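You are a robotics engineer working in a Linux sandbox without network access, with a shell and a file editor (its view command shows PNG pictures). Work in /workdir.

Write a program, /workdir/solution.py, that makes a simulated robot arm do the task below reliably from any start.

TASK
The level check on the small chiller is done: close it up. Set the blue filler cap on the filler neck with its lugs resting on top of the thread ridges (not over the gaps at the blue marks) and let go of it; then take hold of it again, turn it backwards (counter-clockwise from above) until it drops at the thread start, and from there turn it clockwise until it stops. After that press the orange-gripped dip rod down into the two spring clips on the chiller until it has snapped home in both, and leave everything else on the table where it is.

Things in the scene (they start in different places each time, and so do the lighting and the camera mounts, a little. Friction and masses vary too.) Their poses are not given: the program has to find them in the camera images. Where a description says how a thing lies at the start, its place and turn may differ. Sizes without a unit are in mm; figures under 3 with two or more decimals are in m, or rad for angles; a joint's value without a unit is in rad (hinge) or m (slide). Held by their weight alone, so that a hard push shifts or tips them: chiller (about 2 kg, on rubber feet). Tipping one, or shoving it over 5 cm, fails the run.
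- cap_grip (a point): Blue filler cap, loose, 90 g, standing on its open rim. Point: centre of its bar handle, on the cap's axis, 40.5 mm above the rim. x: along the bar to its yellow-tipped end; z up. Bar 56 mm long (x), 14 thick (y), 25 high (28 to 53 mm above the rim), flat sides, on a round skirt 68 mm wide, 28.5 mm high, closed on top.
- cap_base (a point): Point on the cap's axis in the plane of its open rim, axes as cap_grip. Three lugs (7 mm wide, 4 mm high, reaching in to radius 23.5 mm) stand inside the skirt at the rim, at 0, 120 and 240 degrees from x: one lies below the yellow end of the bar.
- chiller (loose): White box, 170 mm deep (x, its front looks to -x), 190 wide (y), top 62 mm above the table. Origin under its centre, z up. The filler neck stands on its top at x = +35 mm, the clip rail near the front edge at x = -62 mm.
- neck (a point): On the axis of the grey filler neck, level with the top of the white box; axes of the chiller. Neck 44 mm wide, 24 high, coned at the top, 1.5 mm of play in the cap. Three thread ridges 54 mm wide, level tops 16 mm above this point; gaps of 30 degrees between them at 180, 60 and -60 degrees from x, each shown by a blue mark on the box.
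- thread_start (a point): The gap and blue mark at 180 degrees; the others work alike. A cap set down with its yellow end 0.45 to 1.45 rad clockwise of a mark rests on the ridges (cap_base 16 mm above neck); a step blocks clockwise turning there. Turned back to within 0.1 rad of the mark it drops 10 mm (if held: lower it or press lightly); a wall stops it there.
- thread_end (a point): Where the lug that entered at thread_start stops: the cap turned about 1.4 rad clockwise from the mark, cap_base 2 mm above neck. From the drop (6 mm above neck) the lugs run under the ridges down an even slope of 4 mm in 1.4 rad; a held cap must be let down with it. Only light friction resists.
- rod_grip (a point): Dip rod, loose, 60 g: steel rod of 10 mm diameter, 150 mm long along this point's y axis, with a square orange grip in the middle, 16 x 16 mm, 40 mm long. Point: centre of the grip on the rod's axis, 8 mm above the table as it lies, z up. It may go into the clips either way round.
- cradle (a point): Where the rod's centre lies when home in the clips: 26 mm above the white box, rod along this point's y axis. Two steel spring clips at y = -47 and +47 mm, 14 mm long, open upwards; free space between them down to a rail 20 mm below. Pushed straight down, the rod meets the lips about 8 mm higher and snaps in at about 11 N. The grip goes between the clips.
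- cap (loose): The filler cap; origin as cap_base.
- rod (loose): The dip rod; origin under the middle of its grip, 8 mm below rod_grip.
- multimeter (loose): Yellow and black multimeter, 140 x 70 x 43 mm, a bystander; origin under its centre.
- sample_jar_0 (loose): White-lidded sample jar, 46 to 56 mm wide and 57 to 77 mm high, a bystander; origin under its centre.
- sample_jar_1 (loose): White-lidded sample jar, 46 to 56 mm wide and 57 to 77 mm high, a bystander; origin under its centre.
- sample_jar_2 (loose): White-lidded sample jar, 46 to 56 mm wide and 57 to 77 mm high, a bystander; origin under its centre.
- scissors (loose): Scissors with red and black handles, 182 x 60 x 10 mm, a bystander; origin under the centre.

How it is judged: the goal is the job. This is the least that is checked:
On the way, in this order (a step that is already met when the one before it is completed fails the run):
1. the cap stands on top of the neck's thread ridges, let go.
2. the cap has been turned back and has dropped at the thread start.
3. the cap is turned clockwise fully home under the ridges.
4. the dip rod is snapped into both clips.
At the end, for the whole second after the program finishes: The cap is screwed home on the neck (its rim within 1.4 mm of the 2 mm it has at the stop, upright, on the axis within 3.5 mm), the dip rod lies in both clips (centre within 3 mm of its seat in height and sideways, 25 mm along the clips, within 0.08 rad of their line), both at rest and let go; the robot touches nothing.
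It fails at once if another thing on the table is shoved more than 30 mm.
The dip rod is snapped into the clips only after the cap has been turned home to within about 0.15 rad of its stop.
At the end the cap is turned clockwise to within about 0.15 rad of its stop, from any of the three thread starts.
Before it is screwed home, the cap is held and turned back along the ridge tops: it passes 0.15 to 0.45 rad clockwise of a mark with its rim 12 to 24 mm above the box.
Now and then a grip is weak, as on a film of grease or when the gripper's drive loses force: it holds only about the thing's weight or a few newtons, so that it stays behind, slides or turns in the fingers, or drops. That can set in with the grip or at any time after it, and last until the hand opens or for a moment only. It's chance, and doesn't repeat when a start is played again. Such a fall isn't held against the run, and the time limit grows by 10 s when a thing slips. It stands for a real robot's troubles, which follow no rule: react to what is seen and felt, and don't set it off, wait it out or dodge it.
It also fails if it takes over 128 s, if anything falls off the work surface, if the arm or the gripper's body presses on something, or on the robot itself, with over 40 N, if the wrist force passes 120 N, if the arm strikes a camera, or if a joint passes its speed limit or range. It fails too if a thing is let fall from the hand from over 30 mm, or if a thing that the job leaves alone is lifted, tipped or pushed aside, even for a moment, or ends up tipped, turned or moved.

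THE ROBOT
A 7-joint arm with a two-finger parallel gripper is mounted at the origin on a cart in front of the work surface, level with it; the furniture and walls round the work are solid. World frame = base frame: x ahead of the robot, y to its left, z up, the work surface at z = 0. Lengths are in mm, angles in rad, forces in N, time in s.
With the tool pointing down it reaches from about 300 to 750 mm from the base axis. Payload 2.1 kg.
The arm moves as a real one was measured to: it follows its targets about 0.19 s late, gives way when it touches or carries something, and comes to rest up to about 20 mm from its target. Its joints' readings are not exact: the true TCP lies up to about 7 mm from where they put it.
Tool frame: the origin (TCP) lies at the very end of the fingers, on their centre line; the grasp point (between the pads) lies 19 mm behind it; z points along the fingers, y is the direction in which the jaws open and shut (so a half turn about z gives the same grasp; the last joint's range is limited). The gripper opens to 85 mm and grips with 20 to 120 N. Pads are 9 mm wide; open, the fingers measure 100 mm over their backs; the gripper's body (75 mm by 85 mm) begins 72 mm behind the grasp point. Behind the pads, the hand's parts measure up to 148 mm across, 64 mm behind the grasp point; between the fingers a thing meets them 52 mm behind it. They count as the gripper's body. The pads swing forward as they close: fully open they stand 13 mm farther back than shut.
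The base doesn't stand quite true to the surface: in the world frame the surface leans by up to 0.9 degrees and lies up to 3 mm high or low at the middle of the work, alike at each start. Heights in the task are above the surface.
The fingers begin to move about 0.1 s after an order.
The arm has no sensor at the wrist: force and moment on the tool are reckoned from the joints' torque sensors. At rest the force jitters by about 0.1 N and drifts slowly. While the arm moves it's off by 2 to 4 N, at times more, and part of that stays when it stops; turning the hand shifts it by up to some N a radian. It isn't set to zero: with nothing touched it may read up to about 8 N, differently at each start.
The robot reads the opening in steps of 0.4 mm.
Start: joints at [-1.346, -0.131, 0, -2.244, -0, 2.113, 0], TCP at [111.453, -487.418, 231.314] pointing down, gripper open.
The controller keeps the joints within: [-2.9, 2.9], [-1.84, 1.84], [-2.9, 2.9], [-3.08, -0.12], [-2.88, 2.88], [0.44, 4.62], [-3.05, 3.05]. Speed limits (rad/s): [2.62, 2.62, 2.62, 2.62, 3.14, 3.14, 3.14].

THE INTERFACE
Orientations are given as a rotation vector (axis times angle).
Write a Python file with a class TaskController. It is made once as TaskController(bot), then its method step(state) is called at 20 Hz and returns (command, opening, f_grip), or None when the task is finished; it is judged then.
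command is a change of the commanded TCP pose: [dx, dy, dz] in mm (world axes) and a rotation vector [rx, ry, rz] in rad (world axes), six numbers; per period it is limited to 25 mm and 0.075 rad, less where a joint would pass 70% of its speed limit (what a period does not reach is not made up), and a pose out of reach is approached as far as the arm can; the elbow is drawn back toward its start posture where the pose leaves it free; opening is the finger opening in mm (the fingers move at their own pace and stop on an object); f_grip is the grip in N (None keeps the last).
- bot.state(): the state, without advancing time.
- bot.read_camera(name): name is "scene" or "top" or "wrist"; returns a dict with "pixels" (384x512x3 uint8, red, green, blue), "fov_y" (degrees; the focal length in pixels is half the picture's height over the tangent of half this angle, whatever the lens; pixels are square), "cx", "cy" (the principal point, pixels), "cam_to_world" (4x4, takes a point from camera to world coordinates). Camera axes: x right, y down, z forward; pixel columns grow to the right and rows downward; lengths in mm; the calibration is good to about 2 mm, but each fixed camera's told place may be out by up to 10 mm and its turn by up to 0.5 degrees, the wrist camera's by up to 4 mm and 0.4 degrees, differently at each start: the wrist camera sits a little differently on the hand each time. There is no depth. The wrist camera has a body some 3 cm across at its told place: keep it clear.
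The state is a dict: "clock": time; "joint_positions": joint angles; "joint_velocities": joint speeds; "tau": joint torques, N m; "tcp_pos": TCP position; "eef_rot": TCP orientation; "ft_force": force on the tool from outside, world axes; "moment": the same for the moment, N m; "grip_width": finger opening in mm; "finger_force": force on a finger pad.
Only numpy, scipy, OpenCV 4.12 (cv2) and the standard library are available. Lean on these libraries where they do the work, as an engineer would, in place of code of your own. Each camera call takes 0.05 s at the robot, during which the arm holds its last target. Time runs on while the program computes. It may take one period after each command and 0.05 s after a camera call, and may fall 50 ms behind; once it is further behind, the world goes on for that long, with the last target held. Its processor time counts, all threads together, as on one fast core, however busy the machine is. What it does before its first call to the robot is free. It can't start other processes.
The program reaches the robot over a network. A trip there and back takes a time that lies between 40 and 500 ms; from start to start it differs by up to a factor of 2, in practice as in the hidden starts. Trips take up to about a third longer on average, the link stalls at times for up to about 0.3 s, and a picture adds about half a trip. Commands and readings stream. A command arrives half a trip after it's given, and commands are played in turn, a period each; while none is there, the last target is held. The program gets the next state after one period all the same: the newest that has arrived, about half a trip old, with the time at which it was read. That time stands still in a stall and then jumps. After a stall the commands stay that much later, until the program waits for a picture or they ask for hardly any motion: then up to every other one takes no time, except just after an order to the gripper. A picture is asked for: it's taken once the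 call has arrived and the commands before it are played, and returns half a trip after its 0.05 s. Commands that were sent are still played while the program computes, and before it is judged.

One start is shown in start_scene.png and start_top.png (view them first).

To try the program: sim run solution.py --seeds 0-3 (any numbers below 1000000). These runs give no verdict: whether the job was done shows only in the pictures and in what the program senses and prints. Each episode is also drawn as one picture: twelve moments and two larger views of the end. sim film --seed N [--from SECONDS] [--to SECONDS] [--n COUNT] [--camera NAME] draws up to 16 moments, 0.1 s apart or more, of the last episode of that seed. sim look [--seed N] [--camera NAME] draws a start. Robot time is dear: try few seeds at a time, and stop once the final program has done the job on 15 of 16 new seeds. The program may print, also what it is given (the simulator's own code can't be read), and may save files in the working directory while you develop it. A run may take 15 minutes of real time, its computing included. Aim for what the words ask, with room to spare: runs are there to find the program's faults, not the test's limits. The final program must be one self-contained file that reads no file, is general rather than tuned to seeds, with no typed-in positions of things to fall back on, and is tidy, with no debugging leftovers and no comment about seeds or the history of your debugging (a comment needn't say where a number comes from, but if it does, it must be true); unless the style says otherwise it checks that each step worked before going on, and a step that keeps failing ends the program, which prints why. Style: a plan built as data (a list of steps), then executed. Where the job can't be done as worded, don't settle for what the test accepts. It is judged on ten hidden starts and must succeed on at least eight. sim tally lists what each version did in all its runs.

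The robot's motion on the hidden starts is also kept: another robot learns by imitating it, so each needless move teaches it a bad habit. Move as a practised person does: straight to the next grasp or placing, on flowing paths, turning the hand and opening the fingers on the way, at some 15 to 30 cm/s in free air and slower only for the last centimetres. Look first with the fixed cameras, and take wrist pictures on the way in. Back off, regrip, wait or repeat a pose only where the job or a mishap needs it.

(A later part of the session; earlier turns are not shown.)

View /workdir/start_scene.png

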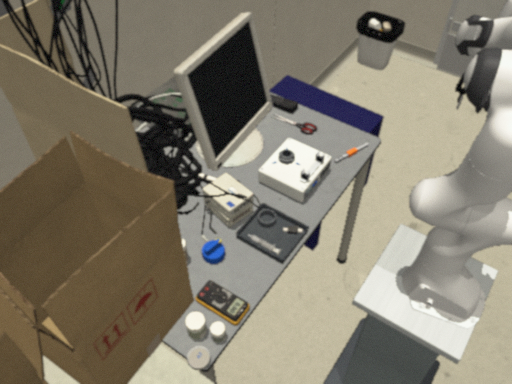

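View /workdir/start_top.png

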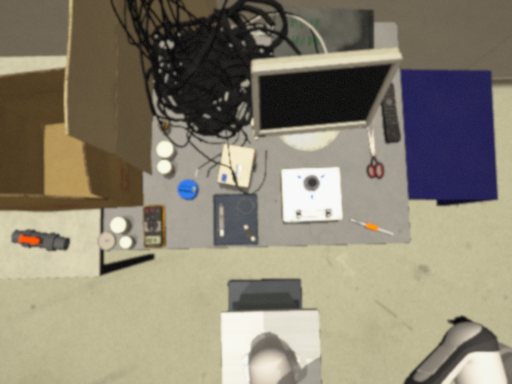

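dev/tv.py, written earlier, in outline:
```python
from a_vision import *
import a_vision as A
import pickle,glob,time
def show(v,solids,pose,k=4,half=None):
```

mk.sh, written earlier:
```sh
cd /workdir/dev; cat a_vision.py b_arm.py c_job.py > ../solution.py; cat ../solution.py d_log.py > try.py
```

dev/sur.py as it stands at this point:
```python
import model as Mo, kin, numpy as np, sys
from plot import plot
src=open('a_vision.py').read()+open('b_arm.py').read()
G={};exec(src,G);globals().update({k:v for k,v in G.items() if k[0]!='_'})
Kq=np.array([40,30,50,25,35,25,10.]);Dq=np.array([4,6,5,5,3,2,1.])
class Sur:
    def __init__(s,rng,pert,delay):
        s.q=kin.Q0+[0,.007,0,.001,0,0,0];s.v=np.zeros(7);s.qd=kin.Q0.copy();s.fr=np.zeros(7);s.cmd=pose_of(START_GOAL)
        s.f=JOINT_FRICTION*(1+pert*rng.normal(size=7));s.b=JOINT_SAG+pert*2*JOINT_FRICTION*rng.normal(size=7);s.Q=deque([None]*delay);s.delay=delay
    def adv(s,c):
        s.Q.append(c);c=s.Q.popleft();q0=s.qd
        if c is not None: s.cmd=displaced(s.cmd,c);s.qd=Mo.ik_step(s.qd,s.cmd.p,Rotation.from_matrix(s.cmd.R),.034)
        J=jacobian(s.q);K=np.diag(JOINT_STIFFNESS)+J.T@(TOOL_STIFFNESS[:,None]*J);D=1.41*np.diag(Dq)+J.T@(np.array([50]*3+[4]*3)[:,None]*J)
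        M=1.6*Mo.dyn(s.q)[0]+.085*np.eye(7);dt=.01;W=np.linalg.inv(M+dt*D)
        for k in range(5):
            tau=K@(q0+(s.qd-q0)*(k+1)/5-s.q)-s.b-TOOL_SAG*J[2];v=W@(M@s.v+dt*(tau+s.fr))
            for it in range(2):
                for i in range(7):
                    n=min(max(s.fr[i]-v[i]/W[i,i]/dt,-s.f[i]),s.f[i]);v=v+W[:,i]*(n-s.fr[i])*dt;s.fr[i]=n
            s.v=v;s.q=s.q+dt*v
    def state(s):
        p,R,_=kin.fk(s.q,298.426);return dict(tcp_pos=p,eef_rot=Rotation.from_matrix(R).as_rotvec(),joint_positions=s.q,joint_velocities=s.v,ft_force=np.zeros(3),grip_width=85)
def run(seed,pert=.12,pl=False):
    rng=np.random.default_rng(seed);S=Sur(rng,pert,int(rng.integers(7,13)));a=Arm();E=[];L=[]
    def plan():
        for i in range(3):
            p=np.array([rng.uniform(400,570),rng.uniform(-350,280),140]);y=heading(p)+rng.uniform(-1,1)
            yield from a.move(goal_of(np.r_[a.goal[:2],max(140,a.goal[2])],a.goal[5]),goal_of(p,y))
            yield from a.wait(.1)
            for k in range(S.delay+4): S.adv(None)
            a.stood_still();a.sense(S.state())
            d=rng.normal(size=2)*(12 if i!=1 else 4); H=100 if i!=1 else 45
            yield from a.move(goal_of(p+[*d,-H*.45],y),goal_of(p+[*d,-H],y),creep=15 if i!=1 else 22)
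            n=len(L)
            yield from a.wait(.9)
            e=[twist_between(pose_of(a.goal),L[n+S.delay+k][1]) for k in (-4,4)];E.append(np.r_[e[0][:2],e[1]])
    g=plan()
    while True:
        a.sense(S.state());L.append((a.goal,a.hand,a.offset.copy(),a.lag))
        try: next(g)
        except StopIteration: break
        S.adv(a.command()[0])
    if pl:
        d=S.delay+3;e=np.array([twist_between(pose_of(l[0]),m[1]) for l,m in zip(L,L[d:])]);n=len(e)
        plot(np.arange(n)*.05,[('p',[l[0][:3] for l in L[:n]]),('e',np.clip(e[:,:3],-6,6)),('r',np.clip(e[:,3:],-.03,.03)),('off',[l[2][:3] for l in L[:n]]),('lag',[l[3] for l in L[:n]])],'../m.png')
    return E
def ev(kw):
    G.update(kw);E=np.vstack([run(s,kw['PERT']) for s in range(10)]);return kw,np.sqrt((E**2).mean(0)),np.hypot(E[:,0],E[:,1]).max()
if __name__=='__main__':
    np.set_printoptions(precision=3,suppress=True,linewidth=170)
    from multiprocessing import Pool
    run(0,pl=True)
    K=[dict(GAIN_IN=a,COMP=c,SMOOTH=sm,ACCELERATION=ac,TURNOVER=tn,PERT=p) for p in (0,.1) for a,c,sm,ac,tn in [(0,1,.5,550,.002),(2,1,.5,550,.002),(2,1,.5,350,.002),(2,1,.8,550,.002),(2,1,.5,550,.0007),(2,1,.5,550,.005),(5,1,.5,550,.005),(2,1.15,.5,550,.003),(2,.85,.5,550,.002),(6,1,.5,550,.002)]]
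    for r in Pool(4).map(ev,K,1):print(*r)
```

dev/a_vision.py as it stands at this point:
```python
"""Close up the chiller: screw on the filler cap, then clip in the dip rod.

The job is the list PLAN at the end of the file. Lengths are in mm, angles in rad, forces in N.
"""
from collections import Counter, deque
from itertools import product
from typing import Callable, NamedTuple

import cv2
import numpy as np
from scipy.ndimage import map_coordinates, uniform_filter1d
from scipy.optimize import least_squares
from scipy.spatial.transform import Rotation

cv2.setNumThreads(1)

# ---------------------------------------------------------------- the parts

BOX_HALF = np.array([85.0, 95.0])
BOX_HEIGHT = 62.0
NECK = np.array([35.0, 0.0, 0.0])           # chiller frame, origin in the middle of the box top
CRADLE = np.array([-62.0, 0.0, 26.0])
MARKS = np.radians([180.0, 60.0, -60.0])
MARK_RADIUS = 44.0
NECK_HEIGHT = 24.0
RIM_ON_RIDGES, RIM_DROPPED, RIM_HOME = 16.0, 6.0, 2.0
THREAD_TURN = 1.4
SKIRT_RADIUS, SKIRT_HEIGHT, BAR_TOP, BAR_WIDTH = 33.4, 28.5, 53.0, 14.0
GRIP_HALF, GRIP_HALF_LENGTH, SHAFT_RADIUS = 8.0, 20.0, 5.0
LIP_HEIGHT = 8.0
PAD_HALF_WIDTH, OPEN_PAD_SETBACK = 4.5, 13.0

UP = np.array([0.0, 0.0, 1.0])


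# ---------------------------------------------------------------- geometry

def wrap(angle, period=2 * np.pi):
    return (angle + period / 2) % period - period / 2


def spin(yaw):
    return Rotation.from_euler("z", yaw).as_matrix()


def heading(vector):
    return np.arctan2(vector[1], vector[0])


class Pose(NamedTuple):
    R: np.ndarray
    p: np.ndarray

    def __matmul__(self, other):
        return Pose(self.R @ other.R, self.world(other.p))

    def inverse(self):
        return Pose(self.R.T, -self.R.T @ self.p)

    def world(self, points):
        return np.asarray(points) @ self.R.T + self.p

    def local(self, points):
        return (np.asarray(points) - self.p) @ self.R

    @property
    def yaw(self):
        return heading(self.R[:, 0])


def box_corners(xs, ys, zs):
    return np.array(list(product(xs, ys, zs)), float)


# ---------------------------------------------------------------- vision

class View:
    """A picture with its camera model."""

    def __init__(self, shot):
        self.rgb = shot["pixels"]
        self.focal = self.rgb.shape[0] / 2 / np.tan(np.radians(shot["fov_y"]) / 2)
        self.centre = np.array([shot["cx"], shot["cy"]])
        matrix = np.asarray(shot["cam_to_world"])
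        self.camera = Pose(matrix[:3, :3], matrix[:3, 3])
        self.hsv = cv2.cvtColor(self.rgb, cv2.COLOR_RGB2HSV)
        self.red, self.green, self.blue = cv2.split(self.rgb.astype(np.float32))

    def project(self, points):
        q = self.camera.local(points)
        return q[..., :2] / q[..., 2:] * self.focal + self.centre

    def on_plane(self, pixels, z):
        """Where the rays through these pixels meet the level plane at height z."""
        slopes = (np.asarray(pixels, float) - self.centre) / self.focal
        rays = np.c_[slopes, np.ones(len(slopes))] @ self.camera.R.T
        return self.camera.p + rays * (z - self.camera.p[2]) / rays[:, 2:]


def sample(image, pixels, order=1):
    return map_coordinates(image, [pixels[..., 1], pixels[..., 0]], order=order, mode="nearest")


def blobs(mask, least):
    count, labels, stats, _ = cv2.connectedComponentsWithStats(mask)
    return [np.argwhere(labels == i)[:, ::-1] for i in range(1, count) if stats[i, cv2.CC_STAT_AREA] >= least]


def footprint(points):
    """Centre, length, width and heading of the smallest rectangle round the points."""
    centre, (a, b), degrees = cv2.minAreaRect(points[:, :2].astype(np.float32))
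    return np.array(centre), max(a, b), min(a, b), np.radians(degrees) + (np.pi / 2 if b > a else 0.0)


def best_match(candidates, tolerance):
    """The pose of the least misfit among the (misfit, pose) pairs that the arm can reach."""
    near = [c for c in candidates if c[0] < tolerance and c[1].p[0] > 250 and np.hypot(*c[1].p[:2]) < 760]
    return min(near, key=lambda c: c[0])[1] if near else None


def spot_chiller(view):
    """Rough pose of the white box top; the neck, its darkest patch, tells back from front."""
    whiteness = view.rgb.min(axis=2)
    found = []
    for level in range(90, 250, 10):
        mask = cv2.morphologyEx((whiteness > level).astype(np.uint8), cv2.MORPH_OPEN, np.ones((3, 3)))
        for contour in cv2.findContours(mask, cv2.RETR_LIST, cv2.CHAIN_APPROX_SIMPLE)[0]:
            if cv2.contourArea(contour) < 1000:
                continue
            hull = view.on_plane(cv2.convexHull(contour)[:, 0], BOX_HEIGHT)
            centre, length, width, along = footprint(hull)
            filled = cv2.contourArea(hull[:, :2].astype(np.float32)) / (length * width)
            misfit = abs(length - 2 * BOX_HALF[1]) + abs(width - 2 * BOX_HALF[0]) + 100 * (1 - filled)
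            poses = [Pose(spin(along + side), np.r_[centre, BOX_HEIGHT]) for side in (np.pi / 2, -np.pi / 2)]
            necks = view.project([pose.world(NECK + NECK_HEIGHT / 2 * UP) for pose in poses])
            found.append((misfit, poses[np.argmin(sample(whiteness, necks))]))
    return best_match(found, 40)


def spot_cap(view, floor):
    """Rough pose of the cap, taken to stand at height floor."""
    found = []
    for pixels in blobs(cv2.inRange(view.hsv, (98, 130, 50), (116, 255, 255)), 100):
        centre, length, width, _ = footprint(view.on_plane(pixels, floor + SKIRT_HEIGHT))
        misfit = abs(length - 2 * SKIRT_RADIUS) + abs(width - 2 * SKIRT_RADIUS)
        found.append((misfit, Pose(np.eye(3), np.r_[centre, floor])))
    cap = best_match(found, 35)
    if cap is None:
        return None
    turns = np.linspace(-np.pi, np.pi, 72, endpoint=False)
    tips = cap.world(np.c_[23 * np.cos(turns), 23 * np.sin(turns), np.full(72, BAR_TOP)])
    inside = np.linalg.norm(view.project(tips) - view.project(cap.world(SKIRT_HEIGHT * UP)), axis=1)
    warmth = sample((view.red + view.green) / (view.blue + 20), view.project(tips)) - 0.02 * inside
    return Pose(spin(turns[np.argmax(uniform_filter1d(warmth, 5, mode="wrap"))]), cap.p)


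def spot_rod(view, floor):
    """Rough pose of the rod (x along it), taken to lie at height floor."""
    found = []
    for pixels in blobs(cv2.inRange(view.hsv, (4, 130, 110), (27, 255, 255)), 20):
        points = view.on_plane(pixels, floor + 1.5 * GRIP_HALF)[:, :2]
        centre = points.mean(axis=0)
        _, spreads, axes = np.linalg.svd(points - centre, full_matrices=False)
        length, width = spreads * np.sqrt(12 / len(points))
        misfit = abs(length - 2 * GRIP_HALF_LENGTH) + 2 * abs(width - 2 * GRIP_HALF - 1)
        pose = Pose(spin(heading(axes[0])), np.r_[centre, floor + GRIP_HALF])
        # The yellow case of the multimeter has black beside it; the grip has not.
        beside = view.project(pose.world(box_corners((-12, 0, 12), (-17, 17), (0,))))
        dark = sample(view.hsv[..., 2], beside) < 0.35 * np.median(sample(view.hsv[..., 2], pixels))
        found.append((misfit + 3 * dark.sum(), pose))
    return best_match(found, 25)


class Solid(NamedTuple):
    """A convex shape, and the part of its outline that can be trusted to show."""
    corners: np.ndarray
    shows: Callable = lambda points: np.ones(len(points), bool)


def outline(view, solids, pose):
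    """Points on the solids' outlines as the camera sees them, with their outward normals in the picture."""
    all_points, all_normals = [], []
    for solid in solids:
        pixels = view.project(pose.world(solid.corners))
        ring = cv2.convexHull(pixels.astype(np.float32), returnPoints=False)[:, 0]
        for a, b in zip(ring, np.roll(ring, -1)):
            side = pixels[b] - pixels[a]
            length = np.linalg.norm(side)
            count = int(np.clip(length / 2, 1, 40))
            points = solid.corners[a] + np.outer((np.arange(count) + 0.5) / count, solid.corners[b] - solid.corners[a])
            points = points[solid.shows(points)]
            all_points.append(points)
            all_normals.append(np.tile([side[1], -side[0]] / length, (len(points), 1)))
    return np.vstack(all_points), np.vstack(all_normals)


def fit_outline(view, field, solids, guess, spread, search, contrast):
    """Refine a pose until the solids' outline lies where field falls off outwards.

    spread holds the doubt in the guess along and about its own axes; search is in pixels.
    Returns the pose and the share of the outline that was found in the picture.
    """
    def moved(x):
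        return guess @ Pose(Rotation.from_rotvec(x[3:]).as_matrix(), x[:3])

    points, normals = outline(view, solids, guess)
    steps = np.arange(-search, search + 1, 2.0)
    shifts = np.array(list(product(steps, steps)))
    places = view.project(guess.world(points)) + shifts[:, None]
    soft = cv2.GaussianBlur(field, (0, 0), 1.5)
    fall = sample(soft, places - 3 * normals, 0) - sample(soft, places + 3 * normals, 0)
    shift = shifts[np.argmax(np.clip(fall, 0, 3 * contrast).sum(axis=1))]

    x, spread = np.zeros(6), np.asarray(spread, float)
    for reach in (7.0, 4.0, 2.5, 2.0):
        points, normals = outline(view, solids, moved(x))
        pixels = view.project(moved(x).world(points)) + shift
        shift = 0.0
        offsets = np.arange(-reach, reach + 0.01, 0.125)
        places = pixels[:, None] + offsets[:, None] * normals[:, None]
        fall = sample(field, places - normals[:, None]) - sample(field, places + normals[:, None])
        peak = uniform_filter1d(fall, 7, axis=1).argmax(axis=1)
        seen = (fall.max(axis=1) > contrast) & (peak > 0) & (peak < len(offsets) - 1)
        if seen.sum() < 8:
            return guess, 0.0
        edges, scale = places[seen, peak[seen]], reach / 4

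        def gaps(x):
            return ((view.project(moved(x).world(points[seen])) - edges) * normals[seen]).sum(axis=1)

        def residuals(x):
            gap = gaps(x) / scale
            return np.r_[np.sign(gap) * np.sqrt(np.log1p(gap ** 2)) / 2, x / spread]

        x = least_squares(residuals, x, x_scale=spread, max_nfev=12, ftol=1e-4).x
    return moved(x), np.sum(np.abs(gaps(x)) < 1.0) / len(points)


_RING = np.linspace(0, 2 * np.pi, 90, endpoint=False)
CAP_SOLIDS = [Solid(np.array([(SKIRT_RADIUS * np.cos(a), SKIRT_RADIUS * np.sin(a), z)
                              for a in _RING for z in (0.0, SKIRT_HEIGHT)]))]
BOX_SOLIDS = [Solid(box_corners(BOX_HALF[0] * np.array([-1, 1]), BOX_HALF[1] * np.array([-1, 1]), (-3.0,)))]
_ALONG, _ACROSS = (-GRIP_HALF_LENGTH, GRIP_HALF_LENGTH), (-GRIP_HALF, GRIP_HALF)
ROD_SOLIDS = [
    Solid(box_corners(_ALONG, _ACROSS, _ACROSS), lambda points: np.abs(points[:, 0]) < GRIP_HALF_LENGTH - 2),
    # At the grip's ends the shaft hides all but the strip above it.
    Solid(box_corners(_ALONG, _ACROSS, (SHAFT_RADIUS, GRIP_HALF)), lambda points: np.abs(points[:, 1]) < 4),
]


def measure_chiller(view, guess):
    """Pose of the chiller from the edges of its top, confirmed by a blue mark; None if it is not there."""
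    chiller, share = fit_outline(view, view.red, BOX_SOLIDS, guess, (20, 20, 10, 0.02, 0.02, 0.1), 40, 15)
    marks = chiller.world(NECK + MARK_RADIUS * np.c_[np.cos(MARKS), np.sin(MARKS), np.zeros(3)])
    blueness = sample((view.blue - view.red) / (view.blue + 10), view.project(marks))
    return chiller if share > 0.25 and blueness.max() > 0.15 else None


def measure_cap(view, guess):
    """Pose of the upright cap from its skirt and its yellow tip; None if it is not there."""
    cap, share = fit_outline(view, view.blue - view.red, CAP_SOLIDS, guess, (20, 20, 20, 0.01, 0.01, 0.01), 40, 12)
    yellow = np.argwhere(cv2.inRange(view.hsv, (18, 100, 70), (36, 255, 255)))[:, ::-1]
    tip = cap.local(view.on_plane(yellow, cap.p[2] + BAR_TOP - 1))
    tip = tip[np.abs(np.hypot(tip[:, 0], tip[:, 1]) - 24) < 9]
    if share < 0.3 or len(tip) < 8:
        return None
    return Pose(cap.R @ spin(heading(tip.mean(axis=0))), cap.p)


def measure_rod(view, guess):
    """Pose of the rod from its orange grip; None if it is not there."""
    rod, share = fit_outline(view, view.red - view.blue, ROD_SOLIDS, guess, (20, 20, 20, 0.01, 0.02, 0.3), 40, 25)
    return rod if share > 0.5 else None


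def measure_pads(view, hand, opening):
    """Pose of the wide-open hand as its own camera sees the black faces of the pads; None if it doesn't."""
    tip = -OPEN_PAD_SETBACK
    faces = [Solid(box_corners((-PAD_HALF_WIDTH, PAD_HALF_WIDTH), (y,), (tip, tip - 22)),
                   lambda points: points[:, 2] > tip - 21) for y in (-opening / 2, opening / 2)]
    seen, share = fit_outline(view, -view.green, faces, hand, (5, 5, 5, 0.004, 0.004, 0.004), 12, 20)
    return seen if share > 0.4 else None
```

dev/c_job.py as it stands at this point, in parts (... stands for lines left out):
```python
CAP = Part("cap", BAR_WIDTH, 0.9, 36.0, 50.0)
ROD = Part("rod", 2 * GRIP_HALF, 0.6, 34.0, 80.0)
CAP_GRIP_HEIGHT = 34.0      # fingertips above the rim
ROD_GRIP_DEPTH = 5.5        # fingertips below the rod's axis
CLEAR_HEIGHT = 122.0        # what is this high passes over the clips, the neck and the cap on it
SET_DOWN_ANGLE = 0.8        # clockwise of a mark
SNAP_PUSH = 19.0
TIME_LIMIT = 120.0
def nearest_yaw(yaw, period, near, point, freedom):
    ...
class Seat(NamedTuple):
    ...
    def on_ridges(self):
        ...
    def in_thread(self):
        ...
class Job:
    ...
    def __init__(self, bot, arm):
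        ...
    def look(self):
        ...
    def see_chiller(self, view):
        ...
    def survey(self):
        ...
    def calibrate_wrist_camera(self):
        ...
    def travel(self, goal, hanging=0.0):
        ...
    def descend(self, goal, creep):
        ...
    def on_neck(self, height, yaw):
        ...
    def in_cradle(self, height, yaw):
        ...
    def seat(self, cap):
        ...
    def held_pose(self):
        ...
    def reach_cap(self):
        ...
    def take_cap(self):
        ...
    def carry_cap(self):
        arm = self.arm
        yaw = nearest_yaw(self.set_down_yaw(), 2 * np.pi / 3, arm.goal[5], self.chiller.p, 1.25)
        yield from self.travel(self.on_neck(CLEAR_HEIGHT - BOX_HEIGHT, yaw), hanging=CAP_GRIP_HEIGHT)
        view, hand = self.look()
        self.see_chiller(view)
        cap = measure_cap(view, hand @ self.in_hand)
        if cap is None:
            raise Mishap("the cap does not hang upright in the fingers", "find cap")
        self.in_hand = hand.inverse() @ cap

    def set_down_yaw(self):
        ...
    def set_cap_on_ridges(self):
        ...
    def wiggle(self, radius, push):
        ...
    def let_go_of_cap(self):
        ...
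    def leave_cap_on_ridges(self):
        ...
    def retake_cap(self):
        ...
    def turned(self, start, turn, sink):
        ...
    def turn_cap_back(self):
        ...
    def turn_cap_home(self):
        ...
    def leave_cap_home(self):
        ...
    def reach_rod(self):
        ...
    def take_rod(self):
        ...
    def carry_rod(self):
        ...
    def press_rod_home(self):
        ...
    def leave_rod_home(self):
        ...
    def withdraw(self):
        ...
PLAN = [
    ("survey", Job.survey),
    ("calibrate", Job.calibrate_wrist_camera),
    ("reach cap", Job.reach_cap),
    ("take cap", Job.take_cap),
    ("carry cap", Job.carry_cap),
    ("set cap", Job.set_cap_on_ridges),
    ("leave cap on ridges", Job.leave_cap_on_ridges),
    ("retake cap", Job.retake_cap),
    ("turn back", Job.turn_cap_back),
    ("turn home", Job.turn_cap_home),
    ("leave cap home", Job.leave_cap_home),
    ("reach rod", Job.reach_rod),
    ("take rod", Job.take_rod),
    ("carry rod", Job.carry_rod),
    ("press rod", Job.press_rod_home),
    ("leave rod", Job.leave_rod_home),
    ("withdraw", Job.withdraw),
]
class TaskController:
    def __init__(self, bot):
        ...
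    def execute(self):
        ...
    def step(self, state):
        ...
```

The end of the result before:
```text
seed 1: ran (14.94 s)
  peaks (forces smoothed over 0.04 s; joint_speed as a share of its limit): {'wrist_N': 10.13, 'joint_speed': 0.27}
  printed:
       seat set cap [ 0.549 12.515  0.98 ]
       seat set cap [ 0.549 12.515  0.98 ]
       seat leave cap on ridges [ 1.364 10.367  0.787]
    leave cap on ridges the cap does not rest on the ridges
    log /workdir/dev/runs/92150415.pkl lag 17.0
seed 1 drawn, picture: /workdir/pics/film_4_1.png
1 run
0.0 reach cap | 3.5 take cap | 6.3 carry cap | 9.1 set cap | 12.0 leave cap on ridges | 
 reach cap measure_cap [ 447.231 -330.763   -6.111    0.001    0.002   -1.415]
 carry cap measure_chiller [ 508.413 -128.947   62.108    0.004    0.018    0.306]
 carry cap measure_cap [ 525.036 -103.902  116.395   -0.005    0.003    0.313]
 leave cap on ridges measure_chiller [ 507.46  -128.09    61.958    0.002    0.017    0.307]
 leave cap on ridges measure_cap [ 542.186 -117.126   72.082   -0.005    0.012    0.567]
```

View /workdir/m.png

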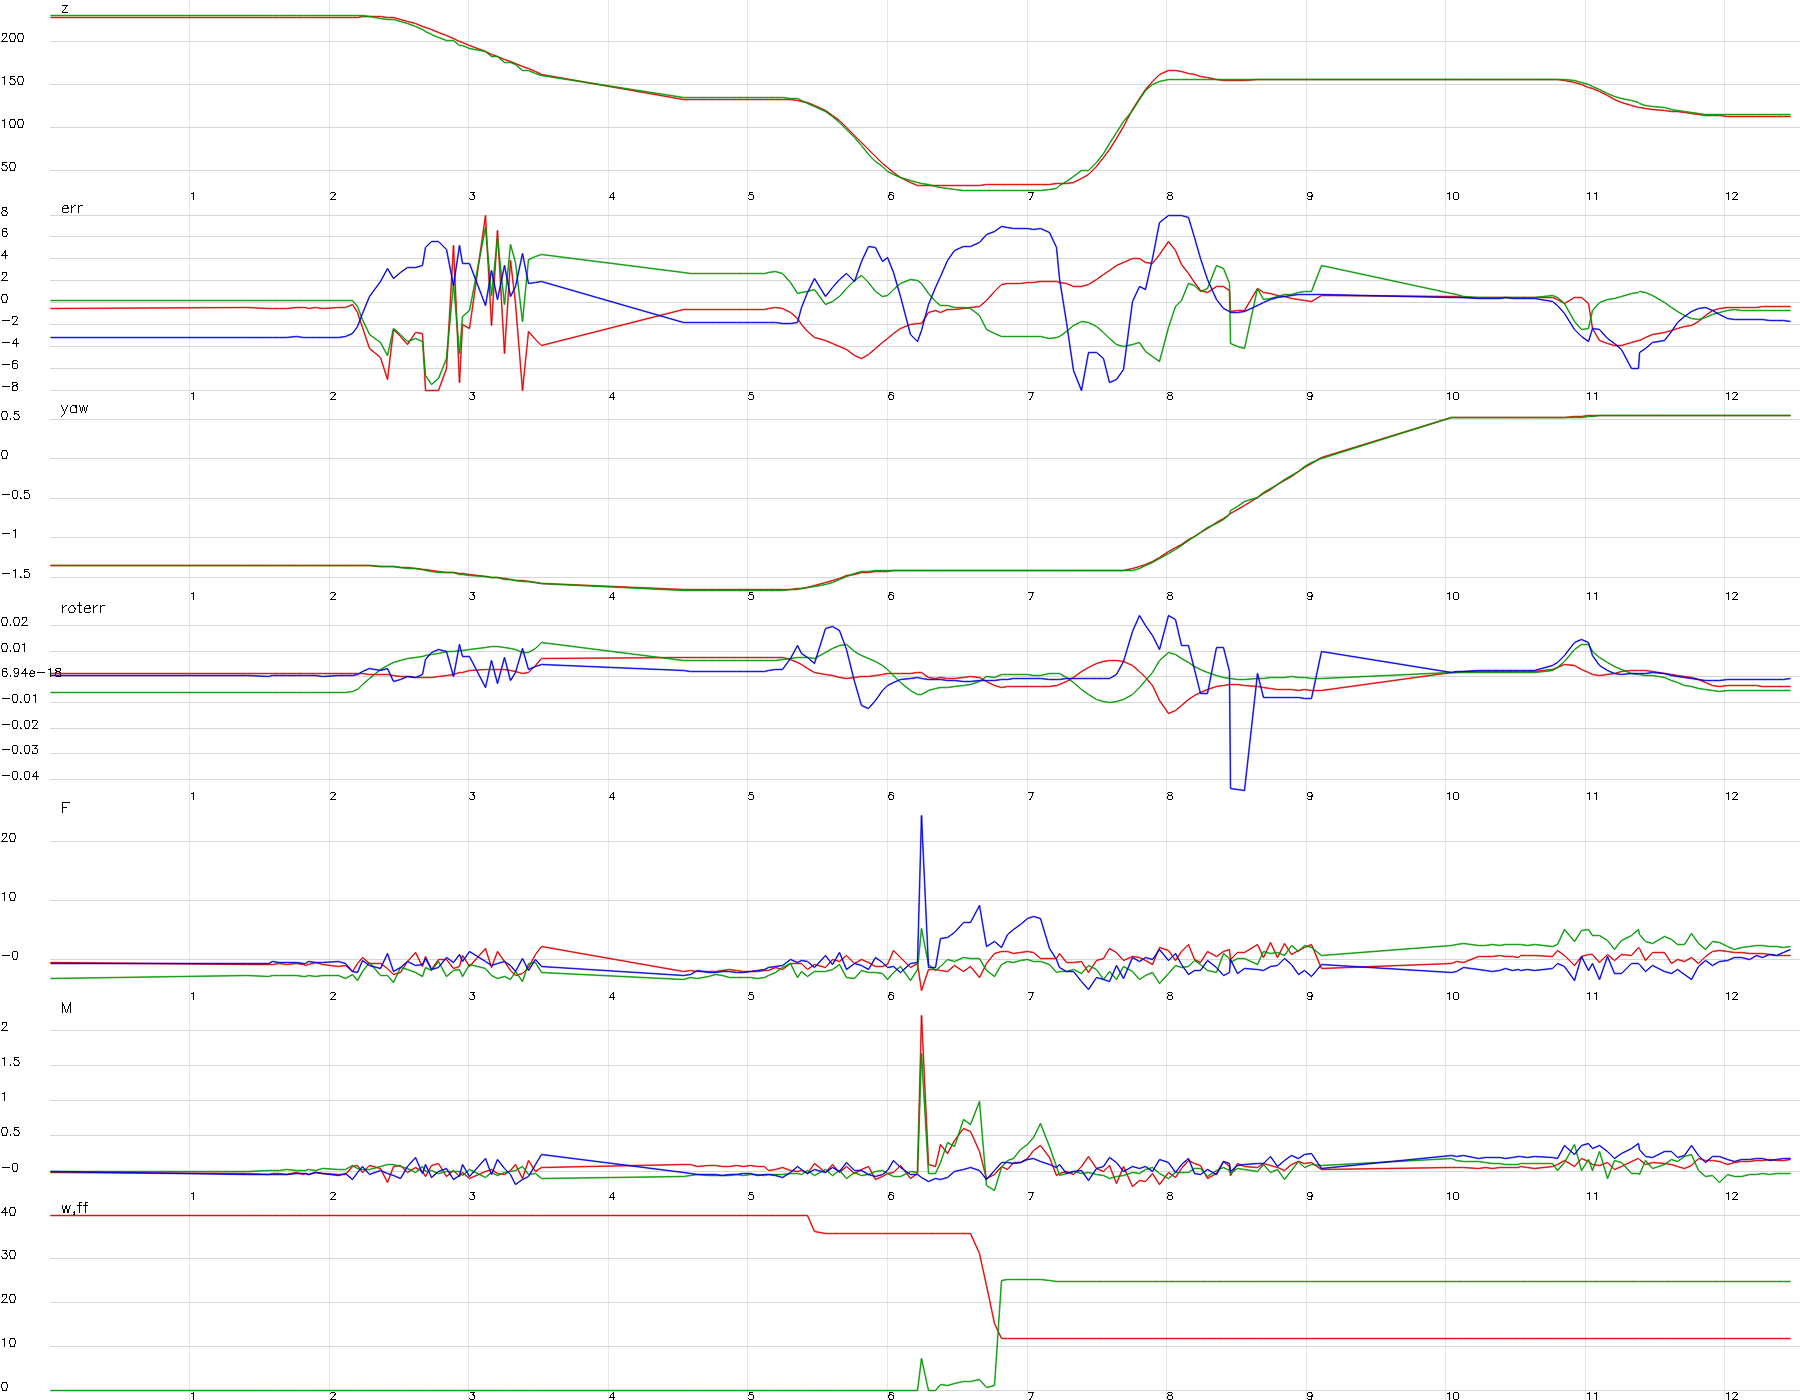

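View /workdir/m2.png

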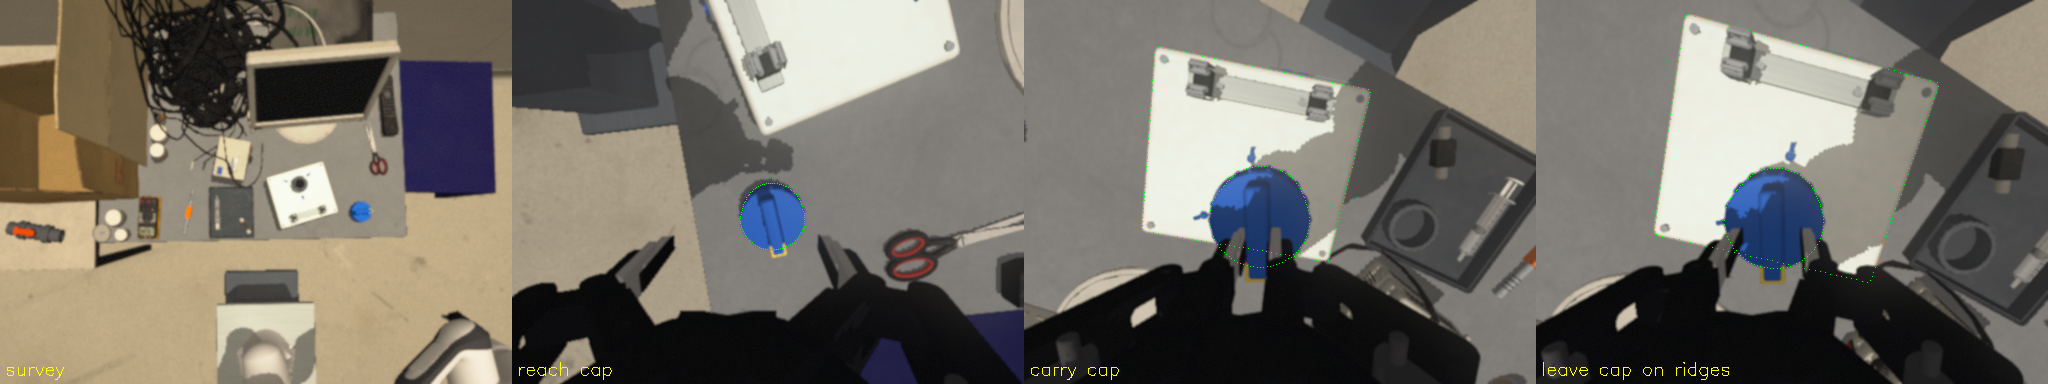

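```bash
cd /workdir/dev; python3 - <<'E'
s=open('a_vision.py').read()
s=s.replace("BAR_WIDTH = 33.4","BAR_WIDTH = 32.4")
s=s.replace("for y in (-opening / 2, opening / 2)]","for y in (-half_gap, half_gap)]").replace("    tip = -OPEN_PAD_SETBACK\n","    tip, half_gap = -OPEN_PAD_SETBACK, opening / 2 + PAD_EDGE_LOSS\n")
s=s.replace("PAD_HALF_WIDTH, OPEN_PAD_SETBACK = 4.5, 13.0\n","PAD_HALF_WIDTH, OPEN_PAD_SETBACK = 4.5, 13.0\nPAD_EDGE_LOSS = 0.85                        # each pad looks this much farther out than the opening says\n")
open('a_vision.py','w').write(s)
s=open('c_job.py').read()
s=s.replace('''        self.in_hand = hand.inverse() @ cap

''','''        seen = hand.inverse() @ cap
        self.in_hand = Pose(TOOL_DOWN @ spin(0.0 if seen.R[0, 0] > 0 else np.pi), seen.p)
        print("DBG cap in hand", seen.p, seen.yaw)

''')
open('c_job.py','w').write(s)
E
sh mk.sh; cd ..; sim run dev/try.py --seeds 1; cd dev; python3 pl.py
```

View /workdir/m.png

View /workdir/m2.png

```text
seed 1: ran (38.21 s)
  peaks (forces smoothed over 0.04 s; joint_speed as a share of its limit): {'wrist_N': 26.94, 'joint_speed': 0.28}
  printed:
    DBG cap in hand [-1.845  0.04  34.26 ] 0.1520424760255894
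       seat set cap [ 1.639 15.505  0.801]
       seat set cap [ 1.639 15.505  0.801]
       seat leave cap on ridges [ 0.763 15.718  0.787]
       seat turn back [ 0.763 15.718  0.787]
       seat turn home [ 0.828  5.145 -0.04 ]
       seat leave cap home [0.3   1.658 1.363]
    DBG rod in hand [-3.458  1.245  8.858]
    DBG pressed [-0.412 -0.586 -2.517] [-2.166 -0.903 16.836]
    DBG rod left [ -2.388   2.478 -12.994]
    log /workdir/dev/runs/92151268.pkl lag 17.6
seed 1 drawn, picture: /workdir/pics/film_5_1.png
1 run
0.0 reach cap | 3.5 take cap | 6.3 carry cap | 9.0 set cap | 11.9 leave cap on ridges | 12.4 retake cap | 13.9 turn back | 16.9 turn home | 20.1 leave cap home | 20.5 reach rod | 23.6 take rod | 27.7 carry rod | 30.4 press rod | 34.1 leave rod | 34.5 withdraw | 
 reach cap measure_cap [ 447.712 -326.611    5.021    0.001    0.002   -1.413]
 carry cap measure_chiller [ 507.142 -129.437   65.2      0.004    0.017    0.306]
 carry cap measure_cap [ 526.236 -102.482  122.001   -0.004    0.004    0.34 ]
 leave cap on ridges measure_chiller [ 506.137 -128.476   65.106    0.001    0.017    0.308]
 leave cap on ridges measure_cap [ 539.448 -118.37    80.617    0.       0.013    0.568]
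 leave cap home measure_chiller [ 506.218 -127.732   65.444    0.004    0.028    0.308]
 leave cap home measure_cap [ 539.855 -117.177   66.664   -0.006    0.018   -0.008]
 reach rod measure_rod [461.125 244.745   9.738  -0.      0.      2.976]
 carry rod measure_chiller [ 505.659 -125.112   65.159    0.009    0.026    0.307]
 carry rod measure_rod [ 442.367 -138.     123.086    0.003    0.031   -1.249]
 leave rod measure_chiller [ 505.809 -123.566   66.102    0.017    0.026    0.31 ]
 leave rod measure_rod [ 443.972 -140.503   80.607    0.017    0.025   -1.259]
```

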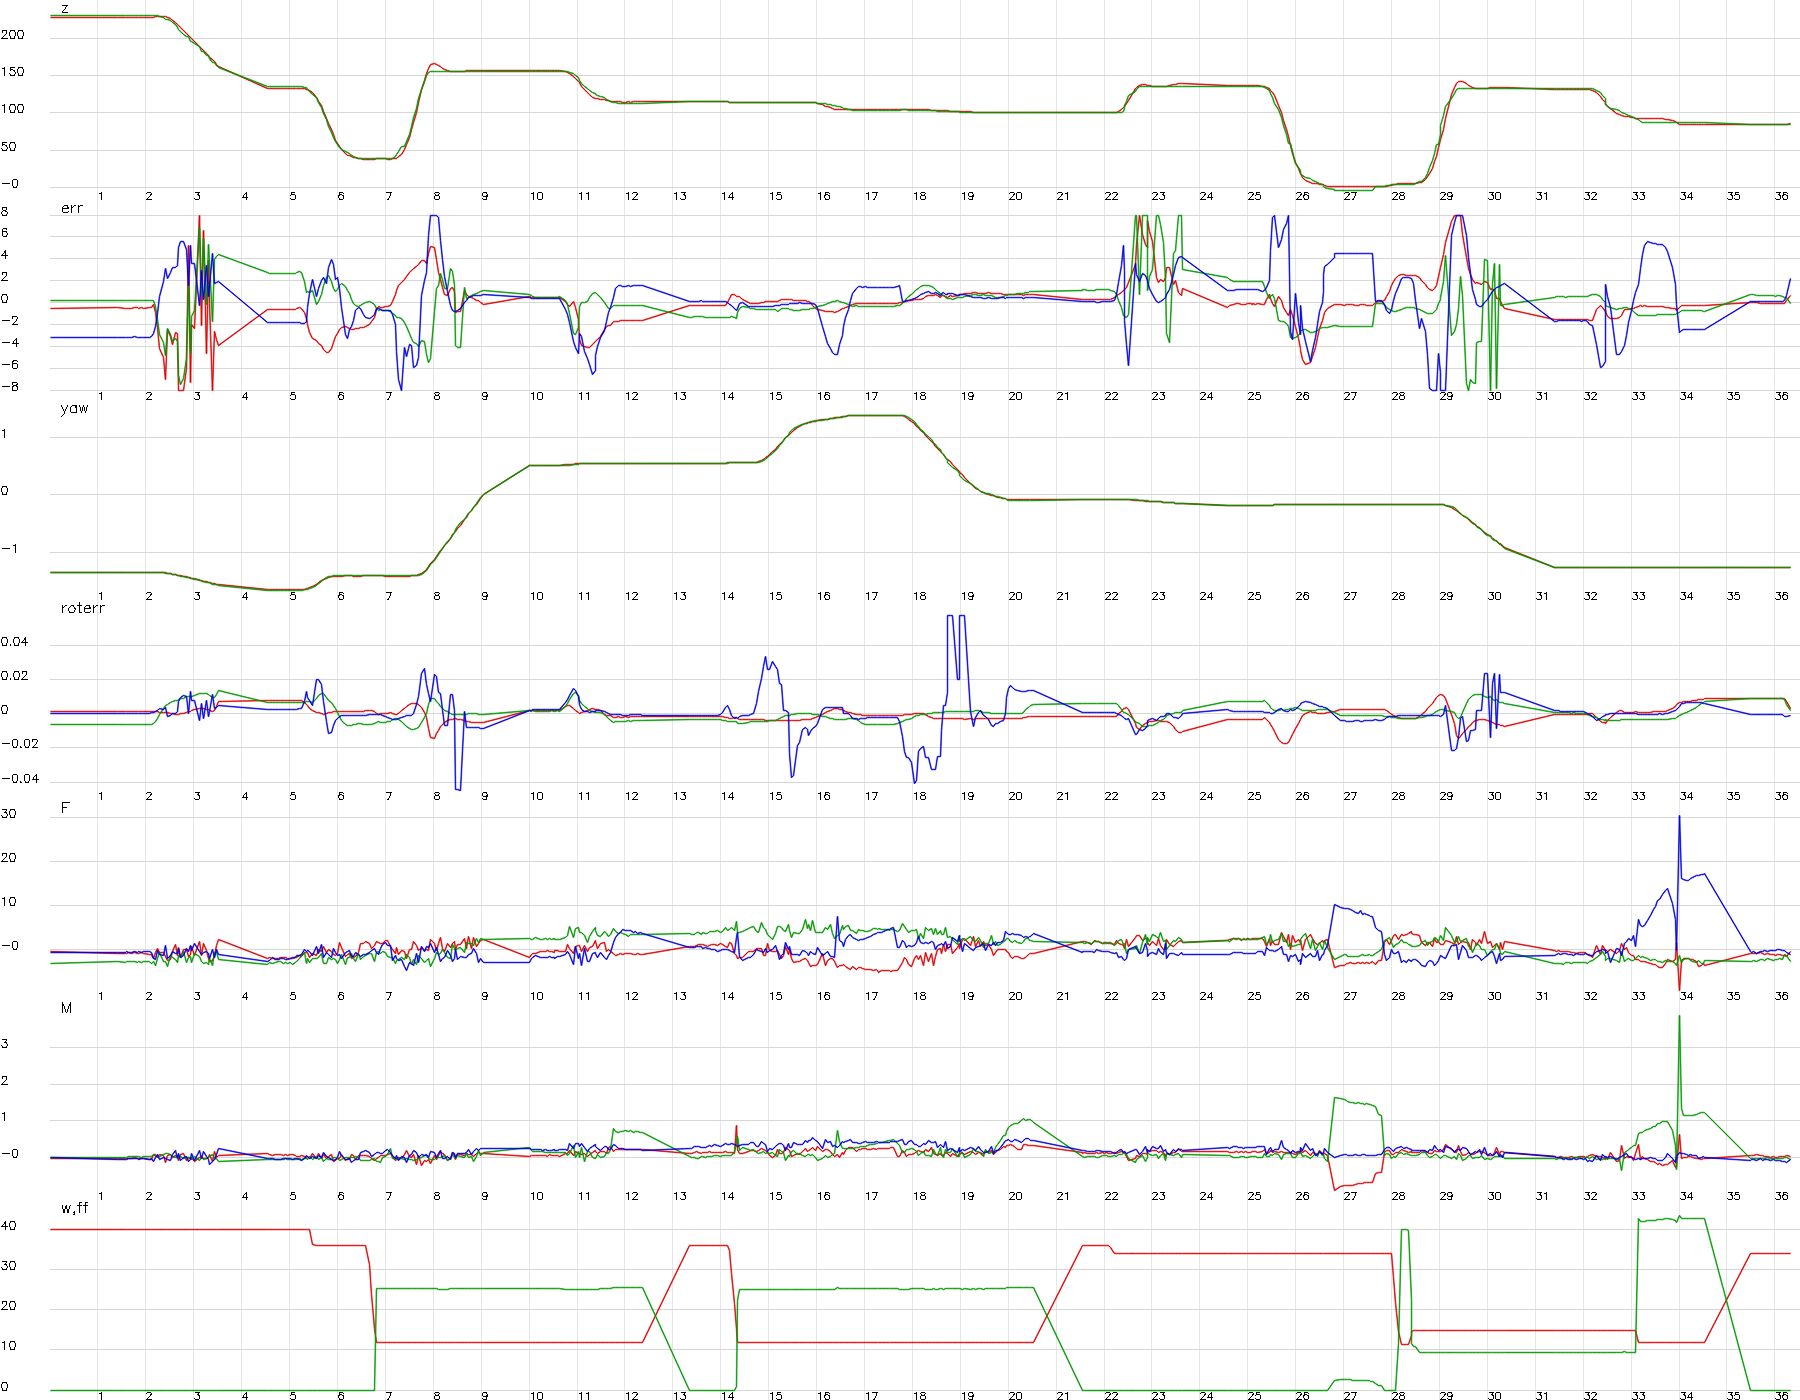

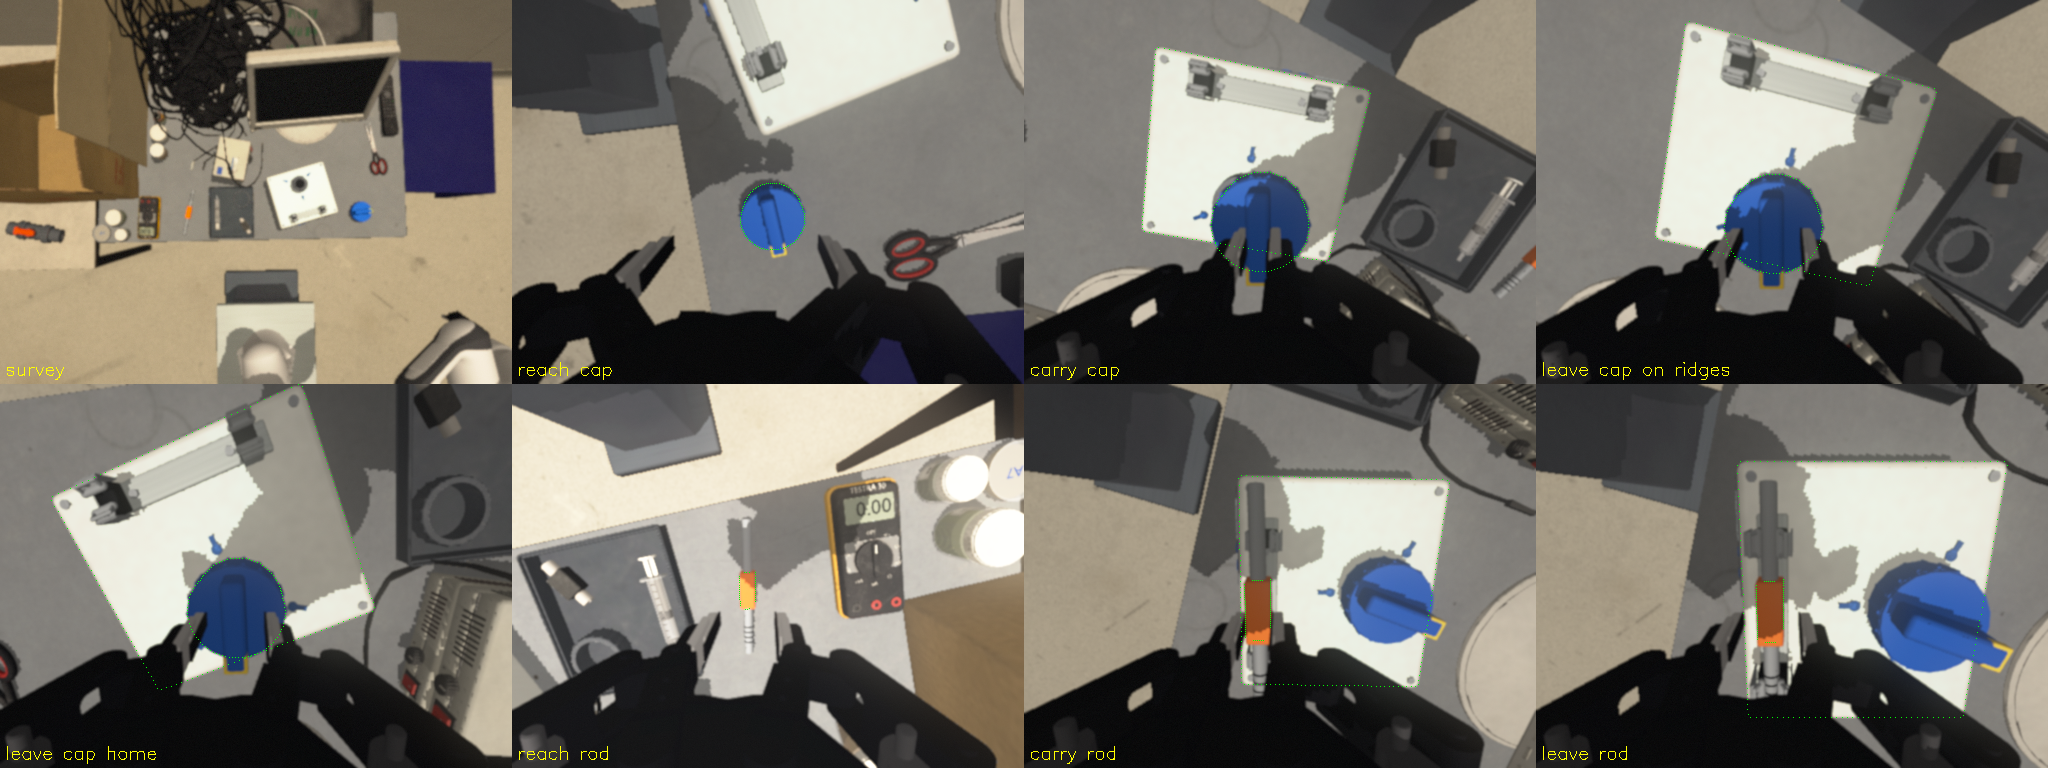

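```bash
cd /workdir/dev; cat > z.py <<'E'
import sys,os
from tv import *
log,pics=pickle.load(open('runs/%s.pkl'%sys.argv[1],'rb'))
T=[]
for p in pics:
    for n,cam,g,r in p.get('m',[]):
        if n==sys.argv[2]:
            v=View(p['shot']);v.camera=Pose(*cam);r=Pose(*(r or g));k=7;h=330
            im=cv2.copyMakeBorder(show(v,ROD_SOLIDS if 'rod' in n else CAP_SOLIDS,r,k),h,h,h,h,0);u=(v.project(r.p)*k).astype(int)+h;T.append(im[u[1]-h:u[1]+h,u[0]-h:u[0]+h])
cv2.imwrite('../m2.png',np.hstack(T))
E
python3 z.py 92151268 measure_rod; python3 - <<'E'
import pickle,numpy as np
from tv import *
log,pics=pickle.load(open('runs/92151268.pkl','rb'))
for l in log:
    s=l['st']
    if 19.2<s['clock']<21.6: R=Rotation.from_rotvec(s['eef_rot']).as_matrix();print(round(s['clock'],2),round(heading(R[:,0]),3),round(l['goal'][5],3),s['tcp_pos'],s['ft_force'],s['moment'],s['tau'][6].round(2),s['grip_width'])
E
```

View /workdir/m2.png

```text
19.21 0.204 -0.095 [ 540.236 -117.566  101.285] [0.865 3.018 0.216] [0.168 0.08  0.265] 0.67 11.700000000000001
19.27 0.153 -0.095 [ 540.382 -117.505  101.048] [ 3.074  2.004 -0.159] [0.135 0.243 0.25 ] 0.64 11.700000000000001
19.32 0.12 -0.095 [ 540.367 -117.501  100.993] [0.805 1.938 0.531] [0.077 0.171 0.197] 0.56 11.700000000000001
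19.38 0.092 -0.095 [ 540.294 -117.55   100.87 ] [2.204 2.715 0.713] [0.139 0.158 0.291] 0.68 11.700000000000001
19.43 0.069 -0.095 [ 540.292 -117.553  100.837] [0.741 2.076 0.955] [0.14  0.11  0.201] 0.59 11.700000000000001
19.48 0.046 -0.095 [ 540.272 -117.519  100.704] [1.796 0.568 1.491] [0.092 0.015 0.124] 0.52 11.700000000000001
19.53 0.029 -0.095 [ 540.3   -117.551  100.656] [ 0.937  1.454 -0.15 ] [0.179 0.228 0.14 ] 0.59 11.700000000000001
19.58 0.014 -0.095 [ 540.31  -117.572  100.658] [1.15  1.453 1.125] [0.129 0.096 0.154] 0.6 11.700000000000001
19.64 -0.002 -0.095 [ 540.288 -117.614  100.603] [0.049 3.155 1.05 ] [0.177 0.134 0.29 ] 0.74 11.700000000000001
19.69 -0.016 -0.095 [ 540.279 -117.662  100.564] [-1.414  1.269  1.732] [0.073 0.123 0.117] 0.55 11.700000000000001
19.73 -0.026 -0.095 [ 540.248 -117.72   100.515] [-0.526  1.785  0.987] [0.138 0.272 0.176] 0.63 11.700000000000001
19.78 -0.039 -0.095 [ 540.213 -117.725  100.474] [-0.028  0.946  1.671] [0.188 0.351 0.186] 0.62 11.700000000000001
19.83 -0.05 -0.095 [ 540.221 -117.718  100.483] [-0.058  1.27   1.694] [0.223 0.461 0.283] 0.72 11.700000000000001
19.89 -0.062 -0.095 [ 540.202 -117.661  100.46 ] [0.055 1.888 2.067] [0.304 0.597 0.373] 0.79 11.700000000000001
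19.94 -0.07 -0.095 [ 540.168 -117.581  100.401] [0.12  2.008 4.245] [0.259 0.592 0.449] 0.84 11.700000000000001
19.97 -0.073 -0.095 [ 540.164 -117.544  100.402] [-0.402  2.434  3.941] [0.316 0.704 0.454] 0.87 11.700000000000001
20.0 -0.076 -0.095 [ 540.134 -117.518  100.379] [-0.521  2.574  3.523] [0.32  0.809 0.492] 0.88 11.700000000000001
20.05 -0.079 -0.095 [ 540.123 -117.491  100.367] [-1.616  1.897  3.405] [0.363 0.873 0.431] 0.87 11.700000000000001
20.08 -0.08 -0.08 [ 540.127 -117.459  100.367] [-2.005  1.699  3.704] [0.314 0.889 0.429] 0.86 11.700000000000001
20.13 -0.081 -0.08 [ 540.13  -117.446  100.362] [-1.583  2.188  3.462] [0.286 0.933 0.495] 0.95 11.700000000000001
20.18 -0.081 -0.08 [ 540.131 -117.421  100.358] [-1.572  1.653  3.491] [0.205 0.921 0.471] 0.92 11.700000000000001
20.27 -0.082 -0.08 [ 540.141 -117.363  100.362] [-2.021  1.498  3.128] [0.22  1.014 0.414] 0.89 11.700000000000001
20.32 -0.082 -0.08 [ 540.118 -117.357  100.336] [-1.952  1.932  2.716] [0.361 1.058 0.448] 0.91 11.700000000000001
20.37 -0.082 -0.08 [ 540.145 -117.318  100.351] [-1.793  2.561  2.967] [0.362 1.021 0.518] 1.0 11.700000000000001
20.42 -0.082 -0.08 [ 540.158 -117.264  100.362] [-1.166  2.657  2.785] [0.334 1.031 0.513] 0.95 11.700000000000001
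20.45 -0.081 -0.08 [ 540.154 -117.235  100.346] [-0.912  2.15   2.944] [0.324 1.028 0.481] 0.93 11.700000000000001
20.48 -0.081 -0.08 [ 540.185 -117.217  100.369] [-0.912  1.996  2.997] [0.331 1.035 0.463] 0.92 11.700000000000001
20.52 -0.081 -0.08 [ 540.186 -117.215  100.373] [-0.788  1.953  3.733] [0.319 0.967 0.467] 0.9 11.700000000000001
21.54 -0.079 -0.08 [ 540.39  -116.33   100.423] [ 1.876  1.551 -0.518] [0.127 0.026 0.185] 0.6 35.88
21.56 -0.079 -0.08 [ 540.38  -116.304  100.417] [ 1.959  1.572 -0.4  ] [0.111 0.012 0.177] 0.57 35.88
```

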